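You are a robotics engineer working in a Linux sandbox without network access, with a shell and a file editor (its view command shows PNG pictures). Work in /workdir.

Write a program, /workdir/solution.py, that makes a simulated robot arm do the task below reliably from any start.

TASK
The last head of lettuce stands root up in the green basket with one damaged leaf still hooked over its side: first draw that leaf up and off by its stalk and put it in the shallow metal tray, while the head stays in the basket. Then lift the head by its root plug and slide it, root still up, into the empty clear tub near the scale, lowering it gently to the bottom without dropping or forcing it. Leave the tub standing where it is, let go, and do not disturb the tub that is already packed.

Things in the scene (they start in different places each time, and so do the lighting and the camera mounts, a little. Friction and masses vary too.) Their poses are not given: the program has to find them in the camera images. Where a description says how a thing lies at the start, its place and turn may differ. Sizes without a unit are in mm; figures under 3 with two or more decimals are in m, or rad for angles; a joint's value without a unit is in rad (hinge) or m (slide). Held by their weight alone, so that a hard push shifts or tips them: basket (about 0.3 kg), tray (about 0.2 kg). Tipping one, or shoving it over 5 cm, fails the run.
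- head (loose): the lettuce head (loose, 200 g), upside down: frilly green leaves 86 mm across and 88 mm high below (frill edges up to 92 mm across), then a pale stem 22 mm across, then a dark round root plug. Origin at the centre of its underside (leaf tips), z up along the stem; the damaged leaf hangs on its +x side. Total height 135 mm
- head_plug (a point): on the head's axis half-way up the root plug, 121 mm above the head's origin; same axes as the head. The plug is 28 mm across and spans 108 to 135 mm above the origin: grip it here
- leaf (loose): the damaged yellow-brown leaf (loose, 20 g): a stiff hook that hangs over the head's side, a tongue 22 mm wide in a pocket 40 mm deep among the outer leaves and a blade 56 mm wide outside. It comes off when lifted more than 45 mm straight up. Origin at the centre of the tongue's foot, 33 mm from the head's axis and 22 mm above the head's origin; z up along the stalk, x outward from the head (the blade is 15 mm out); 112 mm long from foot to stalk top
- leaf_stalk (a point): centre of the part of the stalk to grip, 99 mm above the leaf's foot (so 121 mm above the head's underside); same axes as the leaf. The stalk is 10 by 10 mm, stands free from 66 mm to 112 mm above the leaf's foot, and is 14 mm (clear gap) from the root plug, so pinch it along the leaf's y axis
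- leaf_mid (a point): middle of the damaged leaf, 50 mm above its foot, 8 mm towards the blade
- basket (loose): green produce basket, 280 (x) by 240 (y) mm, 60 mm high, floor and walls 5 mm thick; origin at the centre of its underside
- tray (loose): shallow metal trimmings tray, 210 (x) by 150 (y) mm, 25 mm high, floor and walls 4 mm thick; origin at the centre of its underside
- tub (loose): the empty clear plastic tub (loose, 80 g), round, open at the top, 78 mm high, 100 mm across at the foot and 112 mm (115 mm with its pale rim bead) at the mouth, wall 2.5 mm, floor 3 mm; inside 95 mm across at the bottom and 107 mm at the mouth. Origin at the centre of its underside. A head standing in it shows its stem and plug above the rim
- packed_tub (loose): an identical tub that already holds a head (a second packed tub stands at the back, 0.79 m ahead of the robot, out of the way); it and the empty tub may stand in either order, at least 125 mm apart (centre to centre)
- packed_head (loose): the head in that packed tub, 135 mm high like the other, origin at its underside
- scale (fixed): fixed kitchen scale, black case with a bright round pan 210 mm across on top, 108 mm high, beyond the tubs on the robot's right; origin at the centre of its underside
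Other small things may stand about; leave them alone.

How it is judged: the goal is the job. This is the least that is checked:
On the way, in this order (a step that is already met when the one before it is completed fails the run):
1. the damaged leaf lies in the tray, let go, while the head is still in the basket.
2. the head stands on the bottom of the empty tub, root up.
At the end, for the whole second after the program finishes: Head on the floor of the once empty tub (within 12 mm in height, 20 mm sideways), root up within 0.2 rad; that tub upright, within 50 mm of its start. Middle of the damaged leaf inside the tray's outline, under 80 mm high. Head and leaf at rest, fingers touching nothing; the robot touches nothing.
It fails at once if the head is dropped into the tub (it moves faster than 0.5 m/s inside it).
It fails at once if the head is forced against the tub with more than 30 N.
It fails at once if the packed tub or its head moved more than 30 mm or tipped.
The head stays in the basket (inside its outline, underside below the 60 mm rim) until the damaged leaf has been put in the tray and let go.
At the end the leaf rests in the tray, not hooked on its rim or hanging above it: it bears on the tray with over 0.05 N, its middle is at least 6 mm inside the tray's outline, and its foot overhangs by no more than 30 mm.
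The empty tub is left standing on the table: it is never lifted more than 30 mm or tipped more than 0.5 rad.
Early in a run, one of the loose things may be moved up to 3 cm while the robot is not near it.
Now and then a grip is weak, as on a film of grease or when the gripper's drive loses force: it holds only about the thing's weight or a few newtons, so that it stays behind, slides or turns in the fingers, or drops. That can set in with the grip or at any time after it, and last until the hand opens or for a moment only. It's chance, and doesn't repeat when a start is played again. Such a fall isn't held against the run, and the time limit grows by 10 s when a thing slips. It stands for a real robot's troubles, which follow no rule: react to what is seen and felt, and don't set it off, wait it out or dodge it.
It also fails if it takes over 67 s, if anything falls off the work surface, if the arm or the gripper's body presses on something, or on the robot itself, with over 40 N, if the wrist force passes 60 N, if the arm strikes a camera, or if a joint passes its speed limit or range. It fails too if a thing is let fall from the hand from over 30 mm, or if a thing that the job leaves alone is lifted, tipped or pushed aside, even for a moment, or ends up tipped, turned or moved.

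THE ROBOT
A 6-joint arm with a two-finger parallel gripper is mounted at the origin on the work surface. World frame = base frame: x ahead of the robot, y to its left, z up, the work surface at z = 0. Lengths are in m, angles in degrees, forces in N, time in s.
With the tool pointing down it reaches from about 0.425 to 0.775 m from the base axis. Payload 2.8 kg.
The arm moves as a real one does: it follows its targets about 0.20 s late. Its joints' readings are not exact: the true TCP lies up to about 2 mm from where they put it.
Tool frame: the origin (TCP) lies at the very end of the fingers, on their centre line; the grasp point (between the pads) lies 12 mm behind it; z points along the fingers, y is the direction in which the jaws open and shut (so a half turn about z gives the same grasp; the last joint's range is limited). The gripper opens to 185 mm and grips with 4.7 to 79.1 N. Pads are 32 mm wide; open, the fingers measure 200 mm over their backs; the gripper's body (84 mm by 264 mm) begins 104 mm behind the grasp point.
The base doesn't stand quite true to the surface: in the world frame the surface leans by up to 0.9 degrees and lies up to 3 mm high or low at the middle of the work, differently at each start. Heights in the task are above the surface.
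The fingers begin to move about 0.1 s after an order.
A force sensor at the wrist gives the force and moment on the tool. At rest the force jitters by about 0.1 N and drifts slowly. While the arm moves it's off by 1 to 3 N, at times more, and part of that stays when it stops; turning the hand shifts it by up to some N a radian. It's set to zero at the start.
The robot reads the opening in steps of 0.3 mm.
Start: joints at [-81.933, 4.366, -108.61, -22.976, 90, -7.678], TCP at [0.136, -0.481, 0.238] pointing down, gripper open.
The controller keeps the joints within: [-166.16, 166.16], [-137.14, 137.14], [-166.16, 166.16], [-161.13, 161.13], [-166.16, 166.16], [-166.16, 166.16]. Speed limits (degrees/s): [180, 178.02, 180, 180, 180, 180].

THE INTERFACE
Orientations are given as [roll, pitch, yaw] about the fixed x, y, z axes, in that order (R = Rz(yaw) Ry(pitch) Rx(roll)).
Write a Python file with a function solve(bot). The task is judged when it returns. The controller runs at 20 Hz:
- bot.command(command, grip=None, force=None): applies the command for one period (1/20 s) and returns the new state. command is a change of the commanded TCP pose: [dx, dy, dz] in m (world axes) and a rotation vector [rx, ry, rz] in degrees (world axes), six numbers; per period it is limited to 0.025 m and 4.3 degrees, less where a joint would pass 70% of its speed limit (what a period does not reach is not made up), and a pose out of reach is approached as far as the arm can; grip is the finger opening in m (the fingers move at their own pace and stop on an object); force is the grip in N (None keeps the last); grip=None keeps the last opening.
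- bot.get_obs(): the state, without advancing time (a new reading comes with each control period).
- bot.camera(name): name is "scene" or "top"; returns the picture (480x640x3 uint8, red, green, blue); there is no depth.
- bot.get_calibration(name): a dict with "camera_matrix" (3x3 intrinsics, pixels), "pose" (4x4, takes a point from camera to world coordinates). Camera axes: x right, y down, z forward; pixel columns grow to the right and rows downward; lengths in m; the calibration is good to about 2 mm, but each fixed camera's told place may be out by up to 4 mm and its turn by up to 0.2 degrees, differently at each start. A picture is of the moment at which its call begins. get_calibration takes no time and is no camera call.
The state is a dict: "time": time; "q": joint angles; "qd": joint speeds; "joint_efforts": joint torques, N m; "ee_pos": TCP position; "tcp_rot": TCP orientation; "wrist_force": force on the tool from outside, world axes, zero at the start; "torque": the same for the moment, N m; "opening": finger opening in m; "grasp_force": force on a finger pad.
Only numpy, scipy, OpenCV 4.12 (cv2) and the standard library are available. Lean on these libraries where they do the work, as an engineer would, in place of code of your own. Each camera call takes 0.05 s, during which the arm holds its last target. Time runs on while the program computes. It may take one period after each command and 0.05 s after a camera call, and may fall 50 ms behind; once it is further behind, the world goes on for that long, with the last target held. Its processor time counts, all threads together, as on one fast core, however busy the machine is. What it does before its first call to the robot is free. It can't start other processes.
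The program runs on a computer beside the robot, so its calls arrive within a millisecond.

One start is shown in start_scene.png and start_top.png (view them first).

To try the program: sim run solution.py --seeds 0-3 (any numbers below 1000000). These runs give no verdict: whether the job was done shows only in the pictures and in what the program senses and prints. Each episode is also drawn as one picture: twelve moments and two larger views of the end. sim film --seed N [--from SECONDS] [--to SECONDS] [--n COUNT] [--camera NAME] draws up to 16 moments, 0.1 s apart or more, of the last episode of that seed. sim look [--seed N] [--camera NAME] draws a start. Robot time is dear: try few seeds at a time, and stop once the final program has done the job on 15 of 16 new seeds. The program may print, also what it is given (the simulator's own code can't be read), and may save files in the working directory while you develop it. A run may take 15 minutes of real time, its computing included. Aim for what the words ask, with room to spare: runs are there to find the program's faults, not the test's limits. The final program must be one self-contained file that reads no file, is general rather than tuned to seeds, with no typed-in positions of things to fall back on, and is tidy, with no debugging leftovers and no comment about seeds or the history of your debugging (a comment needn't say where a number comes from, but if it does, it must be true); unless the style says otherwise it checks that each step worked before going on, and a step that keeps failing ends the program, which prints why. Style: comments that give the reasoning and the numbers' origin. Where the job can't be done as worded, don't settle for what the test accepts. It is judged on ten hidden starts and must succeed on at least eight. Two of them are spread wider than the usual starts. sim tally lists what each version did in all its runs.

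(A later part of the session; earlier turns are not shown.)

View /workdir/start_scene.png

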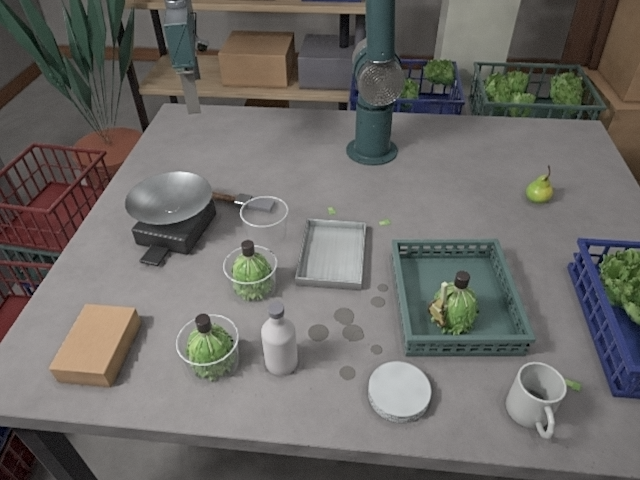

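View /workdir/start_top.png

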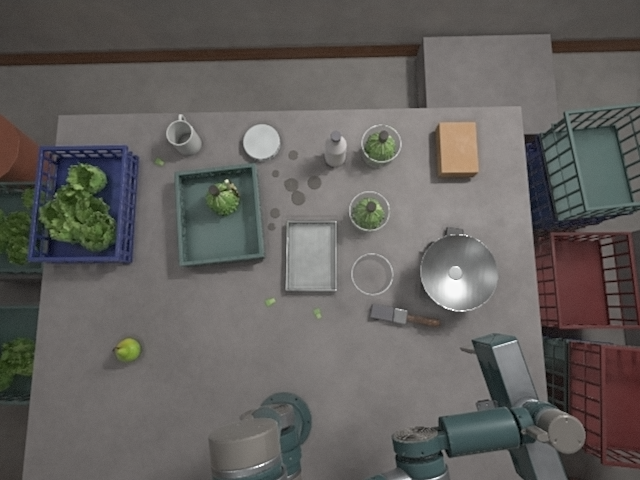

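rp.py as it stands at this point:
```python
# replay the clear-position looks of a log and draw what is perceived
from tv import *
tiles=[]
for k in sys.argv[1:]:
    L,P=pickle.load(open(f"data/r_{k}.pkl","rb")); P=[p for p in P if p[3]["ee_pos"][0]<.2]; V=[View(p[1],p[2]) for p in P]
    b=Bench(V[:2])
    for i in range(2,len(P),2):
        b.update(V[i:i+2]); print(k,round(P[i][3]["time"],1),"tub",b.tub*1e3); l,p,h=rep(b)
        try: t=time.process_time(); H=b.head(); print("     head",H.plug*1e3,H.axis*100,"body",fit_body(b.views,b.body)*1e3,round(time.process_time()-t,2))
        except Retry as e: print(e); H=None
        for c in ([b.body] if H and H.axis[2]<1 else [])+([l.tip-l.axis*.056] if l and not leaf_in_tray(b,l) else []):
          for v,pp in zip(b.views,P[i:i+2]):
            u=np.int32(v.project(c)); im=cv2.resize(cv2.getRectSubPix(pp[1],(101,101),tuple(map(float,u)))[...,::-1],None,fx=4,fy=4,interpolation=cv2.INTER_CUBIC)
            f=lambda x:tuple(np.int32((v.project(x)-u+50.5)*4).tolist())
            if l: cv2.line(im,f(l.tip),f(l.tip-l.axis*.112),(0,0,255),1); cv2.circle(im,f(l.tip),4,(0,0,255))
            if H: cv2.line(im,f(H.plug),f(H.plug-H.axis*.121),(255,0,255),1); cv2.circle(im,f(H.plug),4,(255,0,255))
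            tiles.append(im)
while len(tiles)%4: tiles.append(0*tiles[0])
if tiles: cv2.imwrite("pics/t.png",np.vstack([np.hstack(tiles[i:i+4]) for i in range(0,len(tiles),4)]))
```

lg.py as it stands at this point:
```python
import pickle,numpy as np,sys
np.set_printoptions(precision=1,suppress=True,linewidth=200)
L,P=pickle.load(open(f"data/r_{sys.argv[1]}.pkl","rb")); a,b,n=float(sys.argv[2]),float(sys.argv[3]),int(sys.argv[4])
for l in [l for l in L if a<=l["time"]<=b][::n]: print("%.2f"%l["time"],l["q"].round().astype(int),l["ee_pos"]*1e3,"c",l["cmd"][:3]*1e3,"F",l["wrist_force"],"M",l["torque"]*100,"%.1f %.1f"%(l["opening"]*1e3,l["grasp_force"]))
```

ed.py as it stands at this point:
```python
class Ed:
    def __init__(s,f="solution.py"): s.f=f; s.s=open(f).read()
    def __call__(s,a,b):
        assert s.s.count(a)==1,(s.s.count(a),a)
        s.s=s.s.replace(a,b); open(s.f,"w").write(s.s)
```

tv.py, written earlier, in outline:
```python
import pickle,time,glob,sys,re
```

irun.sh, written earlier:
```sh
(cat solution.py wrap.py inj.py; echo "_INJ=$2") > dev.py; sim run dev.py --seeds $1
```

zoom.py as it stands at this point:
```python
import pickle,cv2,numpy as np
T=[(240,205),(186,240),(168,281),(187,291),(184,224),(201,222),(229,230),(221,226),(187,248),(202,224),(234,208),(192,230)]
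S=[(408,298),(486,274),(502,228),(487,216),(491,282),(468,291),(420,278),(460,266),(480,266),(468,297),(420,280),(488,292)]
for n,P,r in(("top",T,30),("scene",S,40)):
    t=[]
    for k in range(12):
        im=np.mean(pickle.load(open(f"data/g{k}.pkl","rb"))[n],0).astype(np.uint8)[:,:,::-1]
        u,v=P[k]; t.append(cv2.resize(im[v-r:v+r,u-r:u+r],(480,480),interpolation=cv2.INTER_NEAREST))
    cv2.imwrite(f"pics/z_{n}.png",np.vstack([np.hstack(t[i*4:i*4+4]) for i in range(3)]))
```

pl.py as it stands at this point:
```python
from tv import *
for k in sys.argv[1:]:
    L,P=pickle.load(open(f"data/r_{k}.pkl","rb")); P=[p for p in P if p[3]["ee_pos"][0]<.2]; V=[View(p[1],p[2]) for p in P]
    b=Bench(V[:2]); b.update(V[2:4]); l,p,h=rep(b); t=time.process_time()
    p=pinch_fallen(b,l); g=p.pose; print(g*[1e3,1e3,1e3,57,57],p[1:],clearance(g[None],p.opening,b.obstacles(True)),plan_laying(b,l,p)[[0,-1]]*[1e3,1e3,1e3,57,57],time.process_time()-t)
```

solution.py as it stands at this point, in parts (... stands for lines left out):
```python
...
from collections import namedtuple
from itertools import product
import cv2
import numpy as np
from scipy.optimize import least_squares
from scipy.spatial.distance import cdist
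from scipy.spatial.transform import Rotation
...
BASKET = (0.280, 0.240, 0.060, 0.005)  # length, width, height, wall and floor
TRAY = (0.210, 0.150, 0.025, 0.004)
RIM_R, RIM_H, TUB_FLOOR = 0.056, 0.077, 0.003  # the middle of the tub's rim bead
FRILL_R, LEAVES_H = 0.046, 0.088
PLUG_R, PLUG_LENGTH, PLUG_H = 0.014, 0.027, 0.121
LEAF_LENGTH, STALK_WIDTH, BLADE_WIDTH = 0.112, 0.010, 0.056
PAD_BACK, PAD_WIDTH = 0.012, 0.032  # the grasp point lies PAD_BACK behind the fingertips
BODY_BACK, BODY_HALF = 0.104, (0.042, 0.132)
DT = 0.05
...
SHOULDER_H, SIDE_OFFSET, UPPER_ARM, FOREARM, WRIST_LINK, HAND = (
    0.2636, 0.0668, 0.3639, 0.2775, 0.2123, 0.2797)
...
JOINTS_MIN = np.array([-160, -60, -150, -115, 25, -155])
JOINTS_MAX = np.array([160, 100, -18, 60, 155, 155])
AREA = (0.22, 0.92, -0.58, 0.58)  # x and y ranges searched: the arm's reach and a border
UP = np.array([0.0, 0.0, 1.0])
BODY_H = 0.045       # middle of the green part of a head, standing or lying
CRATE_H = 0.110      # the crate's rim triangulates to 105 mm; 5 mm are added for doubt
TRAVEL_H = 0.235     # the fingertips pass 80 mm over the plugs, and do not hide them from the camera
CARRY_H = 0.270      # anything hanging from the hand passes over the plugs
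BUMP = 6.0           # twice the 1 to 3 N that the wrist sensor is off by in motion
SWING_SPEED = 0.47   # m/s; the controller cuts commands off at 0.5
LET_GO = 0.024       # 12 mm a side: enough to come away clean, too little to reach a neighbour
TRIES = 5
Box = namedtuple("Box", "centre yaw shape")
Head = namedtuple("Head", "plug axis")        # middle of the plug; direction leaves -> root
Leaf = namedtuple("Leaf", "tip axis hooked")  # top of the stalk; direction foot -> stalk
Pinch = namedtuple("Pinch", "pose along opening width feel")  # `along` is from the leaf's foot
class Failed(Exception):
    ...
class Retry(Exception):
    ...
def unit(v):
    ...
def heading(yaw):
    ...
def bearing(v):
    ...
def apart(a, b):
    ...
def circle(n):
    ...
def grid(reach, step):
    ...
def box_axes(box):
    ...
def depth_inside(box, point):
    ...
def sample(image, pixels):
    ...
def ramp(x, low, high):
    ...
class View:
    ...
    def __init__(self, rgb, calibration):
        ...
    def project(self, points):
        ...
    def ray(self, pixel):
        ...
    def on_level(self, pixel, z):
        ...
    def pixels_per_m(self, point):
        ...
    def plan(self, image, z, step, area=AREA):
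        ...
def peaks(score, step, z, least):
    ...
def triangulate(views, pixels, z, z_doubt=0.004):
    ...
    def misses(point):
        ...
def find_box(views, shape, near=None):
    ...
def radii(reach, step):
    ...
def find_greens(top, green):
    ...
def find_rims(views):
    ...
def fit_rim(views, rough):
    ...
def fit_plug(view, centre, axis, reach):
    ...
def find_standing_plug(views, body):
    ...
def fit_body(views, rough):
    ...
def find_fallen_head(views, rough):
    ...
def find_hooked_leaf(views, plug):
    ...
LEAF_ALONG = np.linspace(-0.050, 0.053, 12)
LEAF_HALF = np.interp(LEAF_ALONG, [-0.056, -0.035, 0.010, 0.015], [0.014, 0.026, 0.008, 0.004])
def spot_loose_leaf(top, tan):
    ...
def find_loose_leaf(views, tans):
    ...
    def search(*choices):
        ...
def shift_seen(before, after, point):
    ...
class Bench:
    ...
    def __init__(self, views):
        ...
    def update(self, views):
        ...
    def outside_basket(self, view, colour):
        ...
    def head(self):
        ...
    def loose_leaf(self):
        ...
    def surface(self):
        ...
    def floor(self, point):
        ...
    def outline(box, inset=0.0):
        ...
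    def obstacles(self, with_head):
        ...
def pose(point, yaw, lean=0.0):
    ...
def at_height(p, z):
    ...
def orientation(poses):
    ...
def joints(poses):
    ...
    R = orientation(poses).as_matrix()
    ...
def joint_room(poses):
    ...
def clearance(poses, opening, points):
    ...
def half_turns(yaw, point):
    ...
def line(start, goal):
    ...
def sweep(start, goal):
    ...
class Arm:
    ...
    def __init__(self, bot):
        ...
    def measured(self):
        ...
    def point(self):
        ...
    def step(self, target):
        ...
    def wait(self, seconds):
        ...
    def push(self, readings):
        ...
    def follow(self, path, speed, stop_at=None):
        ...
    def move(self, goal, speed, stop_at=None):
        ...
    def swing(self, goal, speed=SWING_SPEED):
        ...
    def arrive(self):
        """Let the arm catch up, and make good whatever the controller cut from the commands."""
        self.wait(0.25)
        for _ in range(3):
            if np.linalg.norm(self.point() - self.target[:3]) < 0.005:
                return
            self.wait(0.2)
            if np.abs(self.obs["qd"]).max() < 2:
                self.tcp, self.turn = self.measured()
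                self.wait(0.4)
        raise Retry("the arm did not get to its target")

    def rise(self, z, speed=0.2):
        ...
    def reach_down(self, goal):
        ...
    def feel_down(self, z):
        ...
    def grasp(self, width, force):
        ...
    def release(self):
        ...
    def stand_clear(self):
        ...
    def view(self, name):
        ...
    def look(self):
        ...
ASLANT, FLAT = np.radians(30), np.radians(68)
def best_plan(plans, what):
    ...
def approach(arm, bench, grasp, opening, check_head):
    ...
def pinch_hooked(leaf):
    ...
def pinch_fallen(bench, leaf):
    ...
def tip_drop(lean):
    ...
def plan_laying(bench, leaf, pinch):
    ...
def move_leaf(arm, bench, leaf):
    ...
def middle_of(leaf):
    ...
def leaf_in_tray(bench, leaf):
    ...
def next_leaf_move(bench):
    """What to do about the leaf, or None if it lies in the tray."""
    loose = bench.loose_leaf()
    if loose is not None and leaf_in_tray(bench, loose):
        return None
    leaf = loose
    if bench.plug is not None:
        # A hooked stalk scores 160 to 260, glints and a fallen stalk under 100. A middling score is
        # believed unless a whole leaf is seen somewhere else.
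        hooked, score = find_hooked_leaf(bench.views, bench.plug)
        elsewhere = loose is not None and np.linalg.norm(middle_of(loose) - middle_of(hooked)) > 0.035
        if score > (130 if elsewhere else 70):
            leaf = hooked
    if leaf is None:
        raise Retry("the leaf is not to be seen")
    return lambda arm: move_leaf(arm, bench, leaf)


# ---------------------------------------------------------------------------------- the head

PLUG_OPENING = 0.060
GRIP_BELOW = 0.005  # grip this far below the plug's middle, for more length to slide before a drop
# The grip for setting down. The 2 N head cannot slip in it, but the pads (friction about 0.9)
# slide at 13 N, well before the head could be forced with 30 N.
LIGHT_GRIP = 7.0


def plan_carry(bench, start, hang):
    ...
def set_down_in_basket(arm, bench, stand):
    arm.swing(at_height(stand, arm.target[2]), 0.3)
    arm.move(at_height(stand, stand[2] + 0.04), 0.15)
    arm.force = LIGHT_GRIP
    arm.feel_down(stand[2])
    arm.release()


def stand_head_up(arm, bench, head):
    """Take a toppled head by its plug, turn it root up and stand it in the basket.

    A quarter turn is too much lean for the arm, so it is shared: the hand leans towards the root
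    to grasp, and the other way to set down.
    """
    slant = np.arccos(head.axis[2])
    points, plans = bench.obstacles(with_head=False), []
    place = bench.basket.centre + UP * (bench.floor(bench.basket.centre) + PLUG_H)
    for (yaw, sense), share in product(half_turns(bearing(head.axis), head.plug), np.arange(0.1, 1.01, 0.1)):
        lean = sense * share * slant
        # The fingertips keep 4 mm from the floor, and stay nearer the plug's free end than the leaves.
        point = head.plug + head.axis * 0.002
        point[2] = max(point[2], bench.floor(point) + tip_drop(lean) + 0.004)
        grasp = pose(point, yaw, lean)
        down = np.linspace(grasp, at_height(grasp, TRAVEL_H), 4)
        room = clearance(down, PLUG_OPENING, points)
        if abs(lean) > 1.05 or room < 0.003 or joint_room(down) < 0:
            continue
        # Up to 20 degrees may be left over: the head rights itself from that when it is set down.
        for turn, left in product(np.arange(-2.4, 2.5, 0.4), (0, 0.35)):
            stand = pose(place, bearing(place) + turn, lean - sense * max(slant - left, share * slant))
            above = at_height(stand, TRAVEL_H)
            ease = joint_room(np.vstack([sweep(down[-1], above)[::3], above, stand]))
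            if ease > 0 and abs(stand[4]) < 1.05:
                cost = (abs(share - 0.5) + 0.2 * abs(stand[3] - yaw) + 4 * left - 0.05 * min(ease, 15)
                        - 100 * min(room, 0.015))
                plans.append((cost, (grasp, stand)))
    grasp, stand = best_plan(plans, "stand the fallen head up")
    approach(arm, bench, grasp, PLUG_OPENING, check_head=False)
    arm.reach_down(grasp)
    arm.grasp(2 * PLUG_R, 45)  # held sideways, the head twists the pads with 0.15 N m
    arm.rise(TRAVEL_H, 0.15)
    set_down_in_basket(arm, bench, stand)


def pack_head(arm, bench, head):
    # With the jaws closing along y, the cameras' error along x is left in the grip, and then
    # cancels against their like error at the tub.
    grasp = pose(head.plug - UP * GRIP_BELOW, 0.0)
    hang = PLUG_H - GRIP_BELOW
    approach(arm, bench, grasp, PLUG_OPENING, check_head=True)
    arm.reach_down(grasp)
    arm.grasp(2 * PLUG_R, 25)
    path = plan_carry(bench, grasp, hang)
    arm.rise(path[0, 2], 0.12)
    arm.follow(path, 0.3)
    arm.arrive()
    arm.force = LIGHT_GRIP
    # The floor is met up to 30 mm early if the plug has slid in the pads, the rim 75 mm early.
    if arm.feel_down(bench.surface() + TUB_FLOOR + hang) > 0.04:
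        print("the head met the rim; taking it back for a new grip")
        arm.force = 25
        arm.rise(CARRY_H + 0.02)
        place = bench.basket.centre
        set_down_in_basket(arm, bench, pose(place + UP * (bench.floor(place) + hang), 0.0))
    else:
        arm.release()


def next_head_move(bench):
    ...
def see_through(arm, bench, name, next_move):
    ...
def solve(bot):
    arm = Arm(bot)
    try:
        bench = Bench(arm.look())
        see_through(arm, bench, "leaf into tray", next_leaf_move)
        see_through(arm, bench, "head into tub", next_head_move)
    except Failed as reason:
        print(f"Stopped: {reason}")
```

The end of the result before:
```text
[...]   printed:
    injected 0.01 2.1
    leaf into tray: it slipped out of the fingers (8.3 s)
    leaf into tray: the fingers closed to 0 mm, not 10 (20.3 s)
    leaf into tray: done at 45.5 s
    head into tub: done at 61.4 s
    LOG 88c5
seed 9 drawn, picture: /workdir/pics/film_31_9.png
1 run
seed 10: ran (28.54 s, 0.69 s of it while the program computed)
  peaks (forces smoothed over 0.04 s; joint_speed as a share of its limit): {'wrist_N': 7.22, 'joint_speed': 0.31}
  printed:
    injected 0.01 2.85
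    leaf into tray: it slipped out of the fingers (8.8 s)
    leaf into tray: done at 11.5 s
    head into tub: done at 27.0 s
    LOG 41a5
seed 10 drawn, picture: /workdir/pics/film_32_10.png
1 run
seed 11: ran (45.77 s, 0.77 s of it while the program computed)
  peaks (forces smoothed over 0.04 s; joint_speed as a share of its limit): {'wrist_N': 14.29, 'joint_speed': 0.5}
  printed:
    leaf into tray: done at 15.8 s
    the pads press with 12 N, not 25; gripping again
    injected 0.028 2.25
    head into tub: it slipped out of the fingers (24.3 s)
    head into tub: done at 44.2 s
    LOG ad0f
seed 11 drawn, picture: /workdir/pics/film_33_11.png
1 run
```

```bash
cd /workdir; python3 rp.py 88c5 41a5 ad0f| sed 's/array//g' | grep -v "^ *head"; python3 lg.py 88c5 16 20.4 6; python3 lg.py ad0f 20.8 24.5 4
```

View /workdir/pics/t.png

View /workdir/pics/film_32_10.png

```text
88c5 11.2 tub [ 673. -188.   79.]
    {'loose': 0.56, 'plug': [1.04, 1.14, 1.43], 'hk': 90} body [615. 217.  45.] plug (([615., 217., 130.]), ([ 3.,  3., 95.])) hook None loose (([711., 302.,  20.]), ([ 21.,  97., -15.]), False) ms [133.   7.  11.]
88c5 25.2 tub [ 673. -188.   79.]
    {'loose': 0.5, 'plug': [1.03, 1.2, 1.28], 'hk': 95} body [616. 218.  45.] plug (([616., 218., 130.]), ([ 3.,  4., 96.])) hook None loose (([695., 306.,  20.]), ([ -2.,  99., -15.]), False) ms [134.   7.  12.]
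88c5 45.5 tub [ 673. -188.   79.]
    {'loose': 0.86, 'plug': [1.13, 1.12, 1.4], 'hk': 47} body [623. 219.  45.] plug (([623., 219., 130.]), ([ 4.,  3., 96.])) hook None loose (([585., -47.,  16.]), ([100.,   2.,   0.]), True) ms [128.   8.  12.]
88c5 61.4 tub [ 673. -188.   79.]
    {'loose': 0.87, 'plug': [1.26, 1.29, 1.59], 'hk': 40} body [ 673. -185.   45.] plug (([ 673., -186.,  128.]), ([ 9.,  3., 81.])) hook None loose (([585., -47.,  14.]), ([100.,   0.,   0.]), True) ms [131.   7.  11.]
41a5 11.5 tub [ 600. -260.   76.]
    {'loose': 0.87, 'plug': [0.91, 0.83, 2.85], 'hk': 32} body [606. 117.  45.] plug (([606., 117., 129.]), ([ 6.,  0., 96.])) hook None loose (([ 603., -162.,    7.]), ([ 71., -71.,   0.]), True) ms [129.   6.  11.]
41a5 27.0 tub [ 600. -260.   76.]
    {'loose': 0.73, 'plug': [1.04, 0.96, 1.96], 'hk': 58} body [ 600. -259.   45.] plug (([ 600., -260.,  127.]), ([ 9., -1., 84.])) hook None loose (([ 605., -165.,    7.]), ([ 69., -72.,   0.]), True) ms [130.   6.  11.]
ad0f 15.8 tub [ 327. -291.   76.]
    {'loose': 0.76, 'plug': [1.14, 1.09, 2.96], 'hk': 35} body [569. 273.  45.] plug (([570., 273., 125.]), ([  4.,   1., 101.])) hook None loose (([464., -98.,  15.]), ([100.,  -2.,  -0.]), True) ms [135.   6.  11.]
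ad0f 27.6 tub [ 327. -291.   76.]
    {'loose': 0.72, 'plug': [1.13, 1.06, 3.14], 'hk': 34} body [561. 297.  45.] plug (([561., 297., 126.]), ([  4.,  -0., 103.])) hook None loose (([464., -99.,  16.]), ([100.,  -5.,   0.]), True) ms [133.   7.  12.]
ad0f 44.2 tub [ 327. -291.   75.]
    {'loose': 0.77, 'plug': [1.35, 1.09, 1.84], 'hk': 74} body [ 330. -292.   45.] plug (([ 330., -292.,  126.]), ([ 4., -4., 74.])) hook None loose (([465., -99.,  16.]), ([100.,  -5.,   0.]), True) ms [135.   6.  12.]
16.00 [ 22  54 -54 -12  74 -73] [699.3 262.8 110.9] c [ 0.   0.  -5.7] F [-4.4  1.9 -0.3] M [44.  -1.4 -7.8] 24.0 0.0
16.30 [ 22  56 -56 -17  74 -73] [698.5 262.6  80.4] c [ 0.   0.  -2.5] F [-4.3  1.6 -0.9] M [45.1  0.5 -7.7] 24.0 0.0
16.60 [ 22  57 -57 -19  74 -73] [698.7 263.3  67.4] c [ 0.   0.  -2.9] F [-3.8  1.6 -0.5] M [44.4 -1.4 -7.7] 24.0 0.0
16.90 [ 22  58 -58 -21  74 -73] [698.5 263.2  49.8] c [ 0.   0.  -2.5] F [-4.1  1.3 -0.5] M [43.8 -0.3 -6.3] 24.0 0.0
17.20 [ 22  59 -58 -22  74 -73] [698.2 263.   38.2] c [0. 0. 0.] F [-4.2  1.4 -0.6] M [44.2 -0.2 -6.9] 24.0 0.0
17.50 [ 22  59 -58 -22  74 -73] [698.6 263.2  38. ] c [0. 0. 0.] F [-4.   1.2 -0.3] M [44.1 -0.8 -7.8] 24.0 0.0
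17.80 [ 22  59 -59 -23  74 -73] [698.7 263.2  37.3] c [ 0.   0.  -2.2] F [-4.1  1.5 -0.1] M [42.4 -1.3 -9.2] 24.0 0.0
18.10 [ 22  60 -59 -24  74 -73] [698.1 263.   28. ] c [ 0.   0.  -0.5] F [-4.5  1.4 -0.9] M [45.2 -0.3 -7.6] 24.0 0.0
18.40 [ 22  60 -59 -24  74 -73] [698.6 263.1  24.6] c [ 0.   0.  -0.7] F [-4.   1.4 -0.3] M [43.6 -0.6 -8. ] 24.0 0.0
18.70 [ 22  60 -59 -25  74 -73] [698.5 263.1  20.3] c [ 0.   0.  -0.7] F [-3.9  1.4 -0.5] M [43.1 -0.8 -7.4] 24.0 0.0
19.00 [ 22  61 -59 -25  74 -73] [698.6 263.1  16.4] c [ 0.   0.  -0.7] F [-4.6  1.5  0.9] M [ 32.7   7.7 -10.8] 24.0 0.7
19.30 [ 22  61 -59 -25  74 -73] [699.2 263.3  15.6] c [0. 0. 0.] F [-5.6  0.5  6.7] M [-31.3  37.3 -19.5] 24.0 3.0
19.60 [ 22  61 -59 -25  74 -73] [699.1 263.3  15.6] c [0.  0.  0.2] F [-5.6  0.6  6.6] M [-31.9  36.8 -18.9] 24.0 3.0
19.90 [ 22  61 -59 -25  74 -73] [698.2 263.   14.8] c [0. 0. 0.] F [-4.   1.2 -0.8] M [43.2 -3.3 -7.4] 4.7 0.1
20.20 [ 22  61 -59 -25  74 -73] [698.  262.9  16.8] c [0. 0. 0.] F [-4.   1.5 -0.4] M [43.3 -2.1 -7.7] 0.3 0.0
20.81 [ 20  34 -96 -40  90  20] [568.8 272.6 109.8] c [0. 0. 0.] F [ 1.4  0.8 -0.1] M [ 1.4 -0.8  0.8] 59.9 0.0
21.01 [ 20  34 -96 -40  90  20] [569.3 272.8 109.2] c [0. 0. 0.] F [1.4 0.8 0.2] M [ 1.8 -1.6  0.5] 59.9 0.0
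21.21 [ 20  34 -96 -40  90  20] [569.3 272.7 109. ] c [0. 0. 0.] F [1.6 1.  0.3] M [ 2.3 -1.  -0.7] 30.6 0.0
21.41 [ 20  34 -96 -40  90  20] [569.3 272.7 108.9] c [0. 0. 0.] F [1.6 1.1 1.1] M [6.5 0.9 1.3] 27.5 25.0
21.61 [ 20  34 -96 -40  90  20] [569.3 272.7 108.9] c [0. 0. 0.] F [1.5 1.5 0.9] M [11.6 -0.5  1.8] 27.8 11.5
21.81 [ 20  34 -96 -40  90  20] [569.2 272.6 108.6] c [0. 0. 0.] F [1.3 0.9 0.3] M [ 1.2 -1.5  0.3] 46.8 0.0
22.01 [ 20  34 -96 -40  90  20] [569.2 272.7 108.6] c [0. 0. 0.] F [1.5 1.  0.4] M [ 2.1 -1.  -0.1] 51.8 0.0
22.21 [ 20  34 -96 -40  90  20] [569.2 272.6 108.5] c [0. 0. 0.] F [1.6 1.  0.2] M [ 2.2 -0.7  0.7] 31.5 0.0
22.41 [ 20  34 -96 -40  90  20] [569.2 272.6 108.5] c [0. 0. 0.] F [1.5 1.  0.9] M [-1.1  0.3  0.5] 27.5 25.0
22.61 [ 20  34 -96 -40  90  20] [569.2 272.6 108.5] c [0. 0. 0.] F [1.5 1.1 0.9] M [-0.1  0.8  0.3] 27.5 25.0
22.81 [ 20  34 -96 -40  90  20] [569.2 272.6 108.5] c [0.  0.  5.3] F [1.7 1.1 1.1] M [ 0.7 -0.9  0.3] 27.5 25.0
23.01 [ 20  33 -96 -38  90  20] [565.9 271.5 117.1] c [0.  0.  5.7] F [ 1.   1.  -1.9] M [1.6 2.1 0.3] 27.5 25.0
23.21 [ 20  30 -93 -34  90  20] [568.4 272.3 142.6] c [0.  0.  5.7] F [ 1.3  0.7 -1.8] M [ 1.6 -0.9  0.7] 27.5 25.0
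23.41 [ 20  29 -91 -30  90  20] [568.4 272.3 165.1] c [0.  0.  5.7] F [ 1.4  1.  -1.9] M [ 0.9 -0.7  0.2] 27.5 25.0
23.61 [ 20  27 -89 -26  90  20] [568.5 272.3 188.1] c [0.  0.  5.7] F [ 1.3  1.4 -1.6] M [ 1.5 -1.   1.3] 27.5 25.0
23.81 [ 20  25 -86 -22  90  20] [569.2 272.6 211. ] c [0.  0.  0.5] F [1.5 1.5 0.6] M [ 1.6 -0.4  0.4] 31.8 0.0
24.01 [ 20  25 -85 -20  90  20] [568.8 272.5 221.6] c [-2.4 -5.5  0. ] F [ 1.4  1.  -0.4] M [1.1 0.4 0. ] 32.1 0.0
24.21 [ 18  23 -87 -20  90  18] [562.3 257.9 224.1] c [ -5.8 -13.5   0. ] F [ 2.   2.2 -0.6] M [12.4 -4.   1. ] 11.5 0.0
24.41 [ 15  18 -94 -22  90  15] [545.7 219.  224.6] c [0. 0. 0.] F [ 0.6 -0.4 -0.6] M [-15.7   6.8   0.6] 4.7 0.0
```

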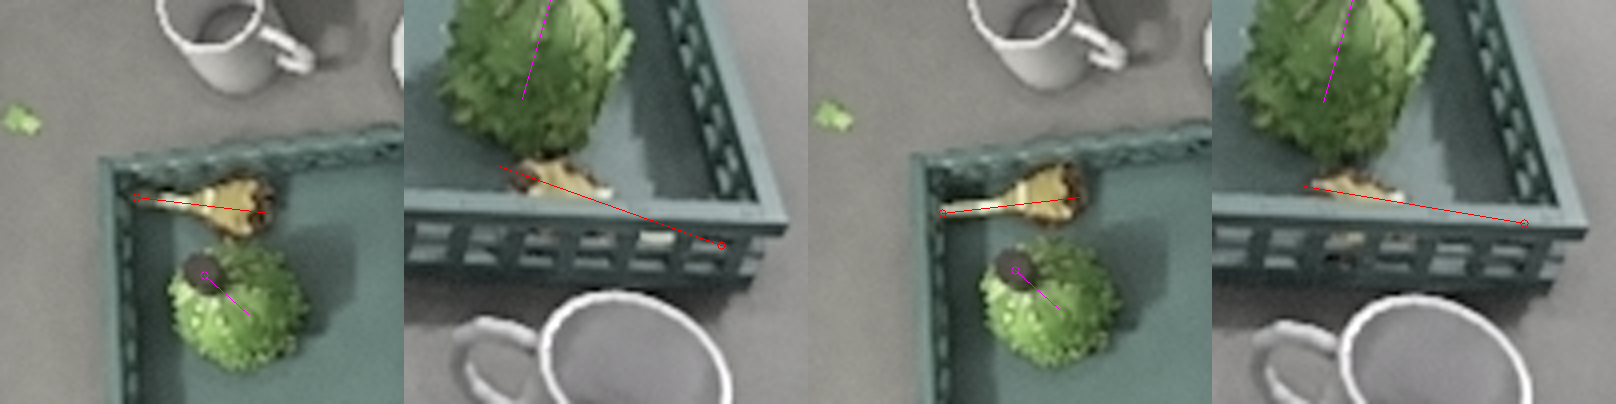

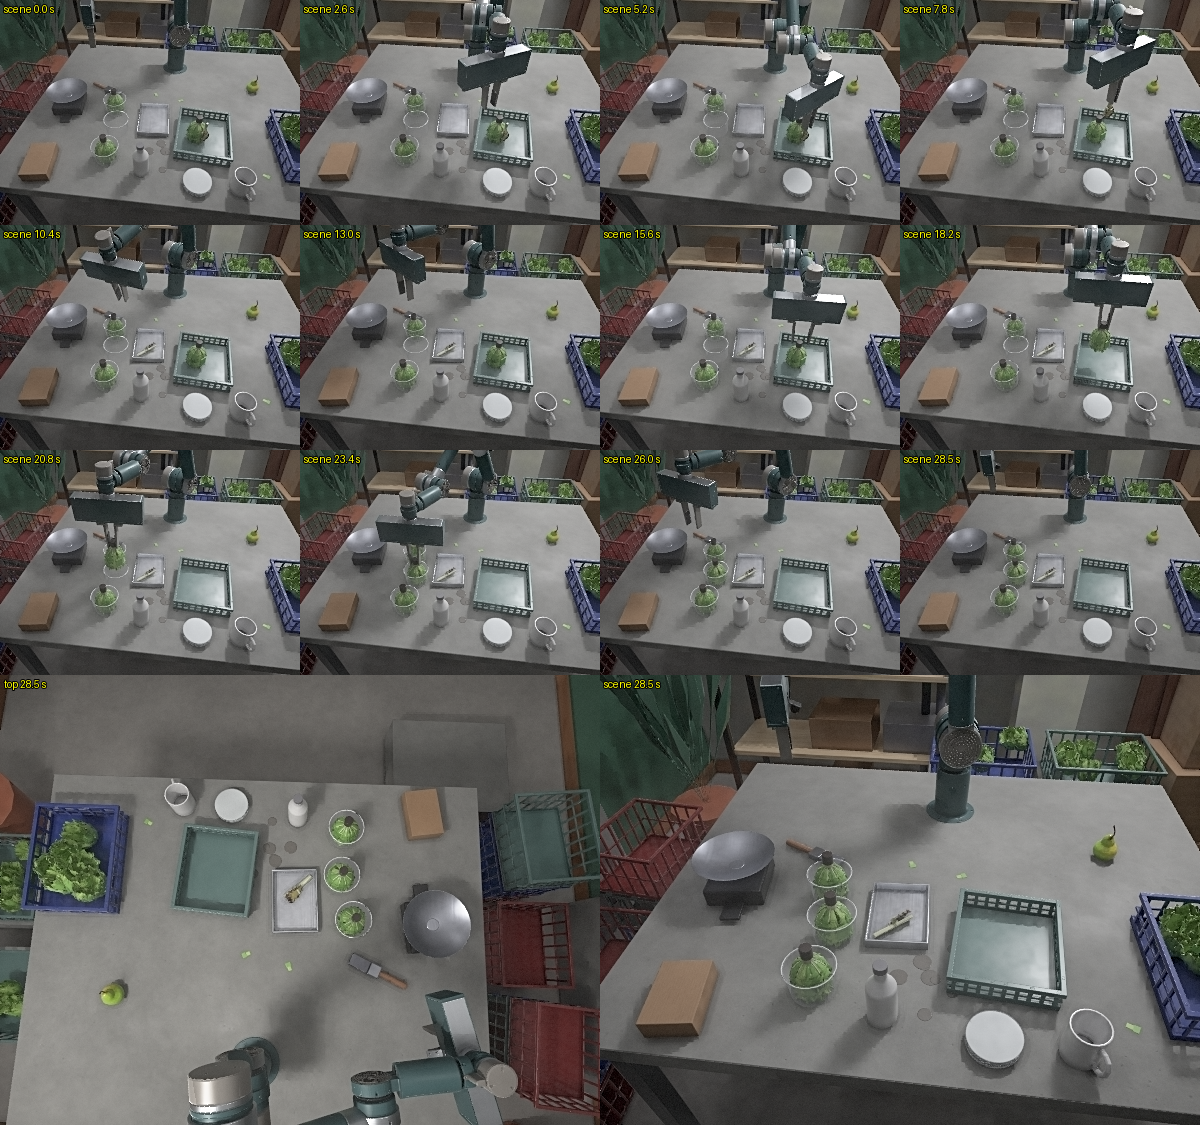

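```bash
cd /workdir; python3 - <<'E'
from ed import Ed
R=Ed()
R('raise Retry("the arm did not get to its target")','raise Failed("the arm cannot get to its target")')
R('''def stand_head_up(arm, bench, head):
    """Take a toppled head by its plug, turn it root up and stand it in the basket.
''','''def plan_standing(bench, head):
    """Poses to take a toppled head by its plug, and to stand it root up in the basket.
''')
R('''    grasp, stand = best_plan(plans, "stand the fallen head up")
''','''    return best_plan(plans, "stand the fallen head up")


def stand_head_up(arm, bench, head):
    grasp, stand = plan_standing(bench, head)
''')
R('''    if bench.plug is not None:
        # A hooked''','''    if bench.plug is not None and depth_inside(bench.basket, bench.plug) > 0:
        # A hooked''')
R('''        see_through(arm, bench, "head into tub", next_head_move)
''','''        see_through(arm, bench, "head into tub", next_head_move)
        see_through(arm, bench, "leaf still in tray", next_leaf_move)  # a dropped head could knock it out
''')
E
cat > mc.py <<'E'
from tv import *
rng=np.random.default_rng(0); B=[]
for k in range(12):
    d=pickle.load(open(f"data/g{k}.pkl","rb")); B.append(Bench([View(d[n][0],d[n+"_cal"]) for n in("top","scene")]))
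ok=n=0;T=[];bad=[]
for b in B:
  for _ in range(12):
    u=rng.uniform(0,.8); c=b.body*(1-u)+b.tub*u+rng.normal(0,.03,3); ax=heading(rng.uniform(0,6.3)); c[2]=b.floor(c)+.043; plug=c+ax*.076
    pts=b.obstacles(False)
    if apart(pts,c).min()<.043 or apart(pts,plug).min()<.02 or apart(pts,c+ax*.04).min()<.03: continue
    n+=1; t=time.process_time()
    try: g,s=plan_standing(b,Head(plug,ax)); ok+=1
    except Failed: bad.append((plug[:2]*1e3,round(np.degrees(bearing(ax))),round(1e3*depth_inside(b.basket,plug))))
    T.append(time.process_time()-t)
print("stand",ok,n,max(T),bad)
b=B[0]
for x in(.36,.39,.42,.5,.6,.66,.7,.74):
  r=[]
  for y in(-.18,-.05,.08):
    b.tray=Box(np.array([x,y,0]),.15,TRAY); b.basket=Box(np.array([x,y+.21,0]),0,BASKET); b.body=np.array([x+.03,y+.15,.045]); b.other_greens=[np.array([x+.03,y-.14,.07])]; b.tub=np.array([x+.2,y-.2,.077])
    h=Leaf(b.body+[.043,0,.09],unit(np.array([.09,0,1])),True)
    try: P=plan_laying(b,h,pinch_hooked(h)); r.append((P[-1]*[1e3,1e3,1e3,57,57],round(joint_room(P)),round(1e3*clearance(P,.034,b.obstacles(True)))))
    except Failed: r.append(None)
  print(x,r)
E
python3 mc.py | sed 's/array//g'
```

```text
stand 18 29 0.07192260999999966 [(([719.,  86.]), 19, 38), (([ 564., -116.]), -96, -273), (([396.,  22.]), 149, -148), (([503., 278.]), 4, 32), (([ 613., -256.]), -67, -402), (([ 598., -174.]), 23, -346), (([501., 308.]), 59, 47), (([380.,  15.]), 172, -192), (([609., 138.]), 62, 54), (([ 459., -247.]), -125, -381), (([751., -34.]), 28, -108)]
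0.36 [(([ 392., -205.,   40.,  -81.,    0.]), 9, 21), (([392., -75.,  40., -81.,   0.]), 0, 21), (([383., 114.,  40., -81.,  -0.]), 0, 21)]
0.39 [(([ 422., -205.,   40.,  -81.,    0.]), 15, 21), (([422., -75.,  40., -81.,   0.]), 6, 21), (([413., 114.,  40., -81.,  -0.]), 6, 21)]
0.42 [(([ 452., -205.,   40.,  -81.,    0.]), 20, 21), (([452., -75.,  40., -81.,   0.]), 12, 21), (([443., 114.,  40., -81.,  -0.]), 12, 21)]
0.5 [(([ 519., -207.,   40.,  -81.,    0.]), 34, 21), (([519., -77.,  40., -81.,   0.]), 26, 21), (([523., 114.,  40., -81.,  -0.]), 28, 21)]
0.6 [(([ 619., -207.,   40.,  -81.,    0.]), 46, 21), (([619., -77.,  40., -81.,   0.]), 43, 21), (([623., 114.,  40., -81.,  -0.]), 30, 21)]
0.66 [(([ 679., -207.,   40.,  -81.,    0.]), 45, 21), (([664., -80.,  40., -81.,   0.]), 43, 21), (([683., 114.,  40., -81.,  -0.]), 30, 21)]
0.7 [(([ 681., -153.,   40.,  -81.,   -0.]), 32, 21), (([690., -82.,  40., -81.,   0.]), 43, 21), (([677.,  46.,  40., -81.,   0.]), 41, 21)]
0.74 [(([ 708., -190.,   40.,   -9.,   -0.]), 17, 22), (([730., -82.,  40., -81.,   0.]), 43, 21), (([717.,  46.,  40., -81.,   0.]), 41, 21)]
```

```bash
cd /workdir; python3 - <<'E'
from ed import Ed
R=Ed()
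R('''    for (yaw, sense), share in product(half_turns(bearing(head.axis), head.plug), np.arange(0.1, 1.01, 0.1)):
''','''    for (yaw, sense), share in product(half_turns(bearing(head.axis), head.plug), np.linspace(0, 1, 11)):
''')
R("room = clearance(down, PLUG_OPENING, points)","room = clearance(down, FALLEN_OPENING, points)")
R("grasp, PLUG_OPENING, check_head=False","grasp, FALLEN_OPENING, check_head=False")
R("PLUG_OPENING = 0.060\n","PLUG_OPENING, FALLEN_OPENING = 0.060, 0.048  # 16 and 10 mm to spare on each side of the plug\n")
R("abs(lean) > 1.05 or room < 0.003","abs(lean) > 1.05 or room < 0.002")
R("# Up to 20 degrees may be left over: the head rights itself from that when it is set down.","# Up to 26 degrees may be left over. Its base is nearly as wide as it is tall, so the head\n        # should right itself from that when it is set down.")
R("np.arange(-2.4, 2.5, 0.4), (0, 0.35))","np.arange(-2.4, 2.5, 0.3), (0, 0.25, 0.45))")
R("abs(stand[4]) < 1.05","abs(stand[4]) < 1.13")
R("Its base is nearly as wide as it is tall, so the head","Its leaves are as wide as they are tall, so the head")
E
python3 mc.py | sed 's/array//g' | head -1
(cat solution.py wrap.py; cat <<'E'
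_pc=plan_carry; _n=[0]
def plan_carry(bench,start,hang):
    p=_pc(bench,start,hang); _n[0]+=1
    if _n[0]==1: p[:,1]+=np.linspace(0,.022,len(p))
    return p
E
) > dev.py; sim run dev.py --seeds 0; sh irun.sh 1 "[(.028,3.0)]"
```

```text
stand 24 29 0.14273601000000014 [(([719.,  86.]), 19, 38), (([396.,  22.]), 149, -148), (([503., 278.]), 4, 32), (([501., 308.]), 59, 47), (([380.,  15.]), 172, -192)]
seed 0: ran (53.28 s, 0.92 s of it while the program computed)
  peaks (forces smoothed over 0.04 s; joint_speed as a share of its limit): {'wrist_N': 6.25, 'joint_speed': 0.28}
  printed:
    leaf into tray: done at 15.2 s
    the head met the rim; taking it back for a new grip
    head into tub: done at 51.7 s
    leaf still in tray: done at 51.7 s
    LOG 4919
seed 0 drawn, picture: /workdir/pics/film_34_0.png
1 run
seed 1: ran (29.31 s, 0.96 s of it while the program computed)
  peaks (forces smoothed over 0.04 s; joint_speed as a share of its limit): {'wrist_N': 4.45, 'joint_speed': 0.34}
  printed:
    leaf into tray: done at 15.9 s
    injected 0.028 3.0
    head into tub: it slipped out of the fingers (25.1 s)
    Stopped: no safe way to stand the fallen head up
    LOG 35c1
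seed 1 drawn, picture: /workdir/pics/film_35_1.png
1 run
```

View /workdir/pics/film_35_1.png

```bash
cd /workdir; python3 rp.py 35c1 4919| sed 's/array//g'; sim tally | tail -3
```

View /workdir/pics/t.png

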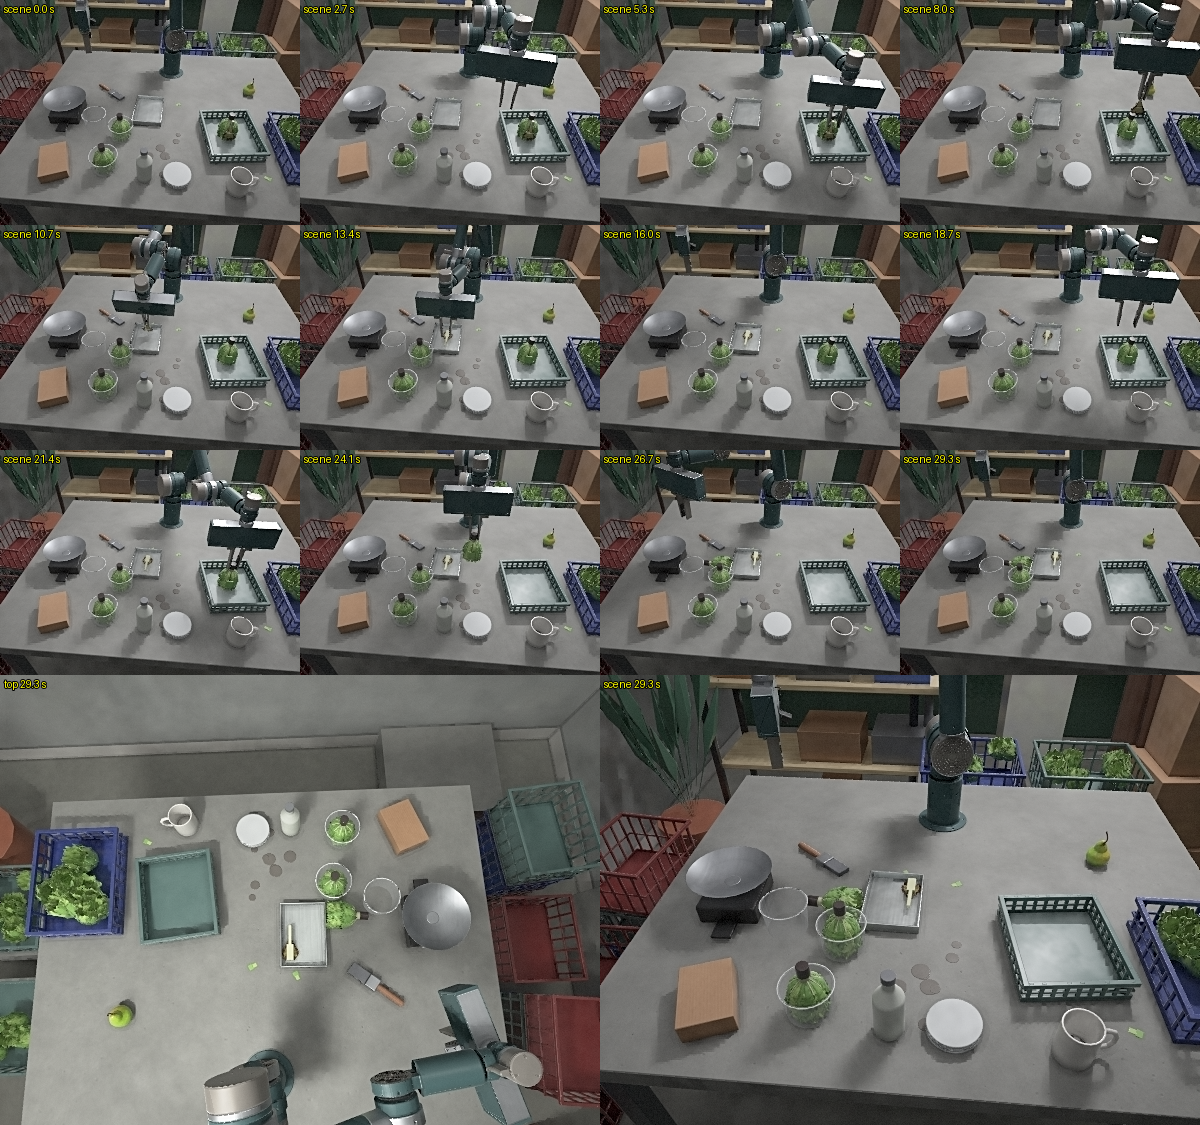

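```text
35c1 15.9 tub [ 536. -366.   75.]
    {'loose': 0.73, 'plug': [1.14, 0.93, 2.56], 'hk': 37} body [549. 274.  45.] plug (([549., 274., 127.]), ([ 4.,  2., 96.])) hook None loose (([ 498., -126.,   16.]), ([ 99., -11.,   0.]), True) ms [142.   6.  12.]
     head [549. 274. 127.] [  0.   0. 100.] body [545. 272.  31.] 0.0
35c1 27.6 tub [ 539. -376.   74.]
    {'loose': 0.66, 'plug': [-0.22, 0.55, 7.54], 'hk': 0} body [ 488. -236.   45.] plug None hook None loose (([461., -84.,  16.]), ([ 99., -11.,   0.]), True) ms [133.   7.   0.]
     head [ 482. -317.   35.] [ -4. -98. -21.] body [ 485. -240.   52.] 0.21
4919 15.2 tub [ 595. -354.   82.]
    {'loose': 0.9, 'plug': [0.96, 0.85, 4.73], 'hk': 28} body [635.  94.  45.] plug (([634.,  93., 136.]), ([ 2.,  1., 91.])) hook None loose (([ 609., -162.,   20.]), ([100.,   2.,   0.]), True) ms [132.   7.  12.]
     head [635.  94. 135.] [  0.   0. 100.] body [632.  92.  45.] 0.0
4919 35.9 tub [ 591. -346.   82.]
    {'loose': 0.85, 'plug': [1.01, 0.77, 4.63], 'hk': 28} body [622. 132.  45.] plug (([622., 132., 136.]), ([ 2.,  0., 90.])) hook None loose (([ 608., -162.,   20.]), ([100.,   2.,   0.]), True) ms [133.   7.  13.]
     head [622. 132. 135.] [  0.   0. 100.] body [620. 132.  45.] 0.0
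4919 51.7 tub [ 591. -346.   82.]
    {'loose': 0.87, 'plug': [0.96, 1.07, 2.23], 'hk': 41} body [ 593. -344.   45.] plug (([ 593., -344.,  132.]), ([ 7., -2., 74.])) hook None loose (([ 608., -162.,   20.]), ([100.,   2.,   0.]), True) ms [139.   7.  13.]
     head [ 593. -344.  131.] [  0.   0. 100.] body [ 586. -341.   57.] 0.0
version 19, dev.py: 1 runs, on seeds 0; peak wrist force 6 N, highest fall 1 mm, largest shift of a thing to be left alone 10 mm
version 20, dev.py: 1 runs, on seeds 1; peak wrist force 4 N, highest fall 62 mm, largest shift of a thing to be left alone 10 mm
The program as it stands hasn't run.
```

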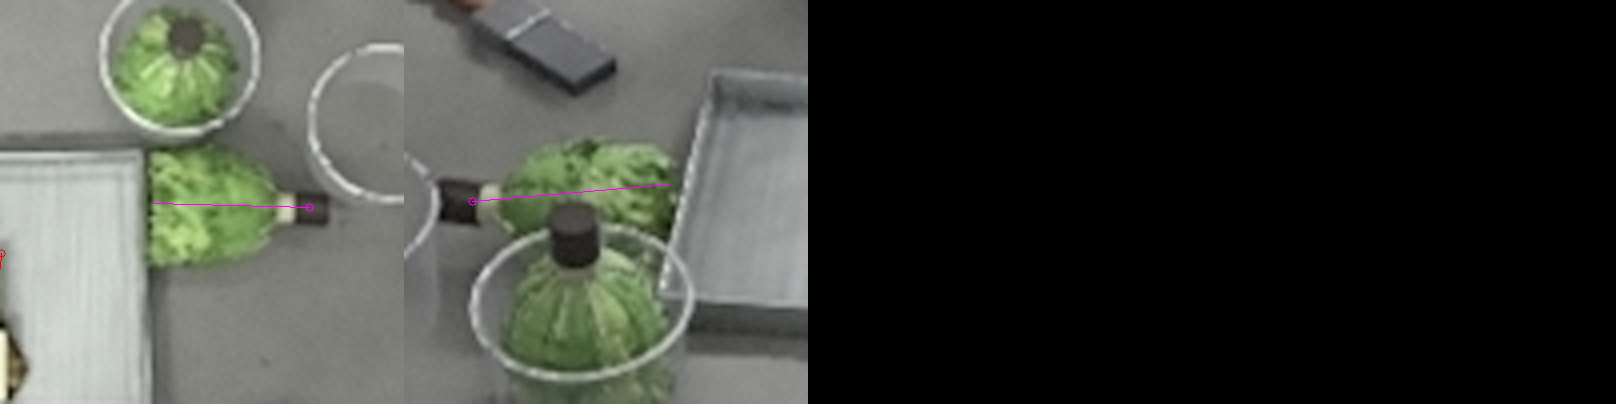

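```bash
cd /workdir; python3 - <<'E'
from ed import Ed
R=Ed()
s=R.s
a=s.index("    slant = np.arccos(head.axis[2])"); b=s.index("def stand_head_up")
R(s[a:b],'''    slant = min(np.arccos(head.axis[2]), np.pi / 2)  # on its side it lies level; more is misjudged
    points = bench.obstacles(with_head=False)
    points = points[apart(points, head.plug) < 0.35]
    place = bench.basket.centre + UP * (bench.floor(bench.basket.centre) + PLUG_H)
    grasps, plans = [], []
    # In a tight spot the pads may sit askew, or 8 mm towards the leaves (which are 33 mm away).
    for share, skew, inward, opening in product(np.linspace(0, 1, 11), (0, -0.35, 0.35), (0, 0.008), (0.052, 0.040)):
        for yaw, sense in half_turns(bearing(head.axis) + skew, head.plug):
            lean = sense * share * slant
            point = head.plug - head.axis * inward
            point[2] = max(point[2], bench.floor(point) + tip_drop(lean) + 0.004)
            down = np.linspace(pose(point, yaw, lean), pose([*point[:2], TRAVEL_H], yaw, lean), 4)
            if abs(lean) < MOST_LEAN and joint_room(down) > 0:
                room = clearance(down, opening, points)
                cost = abs(share - 0.5) + 2 * abs(skew) + 60 * inward - 40 * opening - 120 * min(room, 0.015)
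                if room > 0.002:
                    grasps.append((cost, down, opening, sense))
    for cost, down, opening, sense in sorted(grasps, key=lambda g: g[0]):
        yaw, lean = down[0, 3:]
        # Up to 26 degrees may be left over. Its leaves are as wide as they are tall, so the head
        # should right itself from that when it is set down.
        for turn, left in product(np.arange(-2.4, 2.5, 0.3), (0, 0.25, 0.45)):
            stand = pose(place, bearing(place) + turn, lean - sense * max(slant - left, abs(lean)))
            if abs(stand[4]) < MOST_LEAN:
                above = at_height(stand, TRAVEL_H)
                ease = joint_room(np.vstack([sweep(down[-1], above)[::3], above, stand]))
                if ease > 0:
                    plans.append((cost + 0.2 * abs(stand[3] - yaw) + 4 * left - 0.05 * min(ease, 15),
                                  (down[0], opening, stand)))
        if len(plans) > 40:  # enough to choose from, and the clock runs while planning
            break
    return best_plan(plans, "stand the fallen head up")


''')
R("grasp, stand = plan_standing","grasp, opening, stand = plan_standing")
R("grasp, FALLEN_OPENING, check_head=False","grasp, opening, check_head=False")
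R("PLUG_OPENING, FALLEN_OPENING = 0.060, 0.048  # 16 and 10 mm to spare on each side of the plug\n","PLUG_OPENING = 0.060  # 16 mm to spare on each side of the plug\nMOST_LEAN = np.radians(65)  # as far as the wrist's planning range allows sideways\n")
R("arm.follow(path, 0.3)","arm.follow(path, 0.2)  # unhurried: the slower a slipping head lands, the likelier it stays upright")
t=Ed("mc.py"); t("g,s=plan","g,o,s=plan")
E
python3 mc.py | sed 's/array//g' | head -1; python3 - <<'E'
from tv import *
for k in("35c1","0978"):
    L,P=pickle.load(open(f"data/r_{k}.pkl","rb")); V=[View(p[1],p[2]) for p in P if p[3]["ee_pos"][0]<.2]
    b=Bench(V[:2]); b.update(V[4:6])
    try: g,o,s=plan_standing(b,b.head()); print(g*[1e3,1e3,1e3,57,57],o,s*[1e3,1e3,1e3,57,57],clearance(g[None],o,b.obstacles(False)))
    except Failed as e: print(e)
E
sh irun.sh 1 "[(.028,3.6)]"
```

```text
stand 28 29 0.11301932999999975 [(([380.,  15.]), 172, -192)]
[ 483. -309.   37.  -72.    9.] 0.052 [575. 280. 123. -77. -55.] 0.0028688665949298114
[579. 165.  48.  83.  43.] 0.052 [526. 119. 125.  81. -43.] 0.02039190736164944
seed 1: ran (29.87 s, 0.88 s of it while the program computed)
  peaks (forces smoothed over 0.04 s; joint_speed as a share of its limit): {'wrist_N': 4.45, 'joint_speed': 0.34}
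  printed:
    leaf into tray: done at 15.8 s
    injected 0.028 3.6
    head into tub: it slipped out of the fingers (25.6 s)
    Stopped: no safe way to stand the fallen head up
    LOG 9bd6
seed 1 drawn, picture: /workdir/pics/film_36_1.png
1 run
```

```bash
cd /workdir; python3 rp.py 9bd6| sed 's/array//g'
```

View /workdir/pics/t.png

```text
9bd6 15.8 tub [ 536. -366.   75.]
    {'loose': 0.72, 'plug': [1.19, 0.95, 2.7], 'hk': 38} body [549. 274.  45.] plug (([549., 274., 127.]), ([ 4.,  2., 96.])) hook None loose (([ 496., -127.,   15.]), ([ 99., -12.,   0.]), True) ms [144.   6.  15.]
     head [549. 274. 127.] [  0.   0. 100.] body [545. 272.  31.] 0.0
9bd6 28.1 tub [ 536. -366.   75.]
    {'loose': 0.7, 'plug': [-0.27, 0.33, 11.18], 'hk': 0} body [ 492. -152.   45.] plug None hook None loose (([ 469., -101.,   14.]), ([ 99., -15.,  -0.]), True) ms [146.   6.   0.]
     head [ 544. -205.   88.] [ 59. -61.  52.] body [ 494. -153.   44.] 0.2
```

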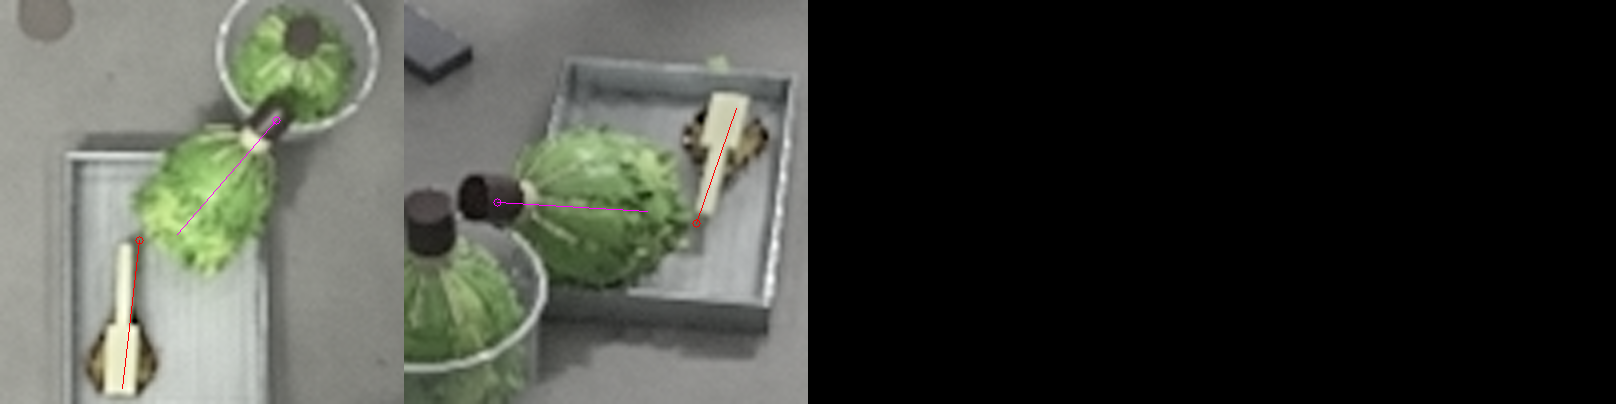

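```bash
cd /workdir; python3 - <<'E'
from ed import Ed
R=Ed()
R('''    # In a tight spot the pads may sit askew, or 8 mm towards the leaves (which are 33 mm away).
    for share, skew, inward, opening in product(np.linspace(0, 1, 11), (0, -0.35, 0.35), (0, 0.008), (0.052, 0.040)):
''','''    # In a tight spot the pads may sit askew, 8 mm towards the leaves (which are 33 mm away), or
    # 8 mm high (the tips then still reach past the plug's axis).
    for share, skew, inward, high, opening in product(
            np.linspace(0, 1, 9), (0, -0.35, 0.35), (0, 0.008), (0, 0.008), (0.052, 0.040)):
''')
R("point = head.plug - head.axis * inward\n","point = head.plug - head.axis * inward + UP * high\n")
R("                cost = abs(share - 0.5) + 2 * abs(skew) + 60 * inward - 40 * opening - 120 * min(room, 0.015)\n",
"                cost = (abs(share - 0.5) + 2 * abs(skew) + 60 * inward + 130 * high - 40 * opening\n                        - 120 * min(room, 0.015))\n")
E
python3 mc.py | sed 's/array//g' | head -1; python3 - <<'E'
from tv import *
for k in("35c1","0978","9bd6"):
    L,P=pickle.load(open(f"data/r_{k}.pkl","rb")); V=[View(p[1],p[2]) for p in P if p[3]["ee_pos"][0]<.2]
    b=Bench(V[:2]); b.update(V[4:6])
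    try: g,o,s=plan_standing(b,b.head()); print(g*[1e3,1e3,1e3,57,57],o,s*[1e3,1e3,1e3,57,57],clearance(g[None],o,b.obstacles(False)))
    except Failed as e: print(e)
E
sh irun.sh 1 "[(.028,3.6)]"; sim tally | tail -2
```

```text
stand 28 29 0.15190473000000004 [(([380.,  15.]), 172, -192)]
[ 483. -309.   37.  -72.   11.] 0.04 [575. 280. 123. -77. -64.] 0.0023859723155778383
[579. 165.  48.  83.  43.] 0.052 [526. 119. 125.  81. -43.] 0.02039190736164944
[ 544. -205.   96.  -46.    7.] 0.052 [575. 280. 124. -43. -51.] 0.00754881878946751
seed 1: ran (63.58 s, 1.32 s of it while the program computed)
  peaks (forces smoothed over 0.04 s; joint_speed as a share of its limit): {'wrist_N': 6.41, 'joint_speed': 0.35}
  printed:
    leaf into tray: done at 15.9 s
    injected 0.028 3.6
    head into tub: it slipped out of the fingers (25.7 s)
    head into tub: done at 61.9 s
    leaf still in tray: done at 61.9 s
    LOG 94a6
seed 1 drawn, picture: /workdir/pics/film_37_1.png
1 run
version 22, dev.py: 1 runs, on seeds 1; peak wrist force 6 N, highest fall 71 mm, largest shift of a thing to be left alone 1 mm
The program as it stands hasn't run.
```

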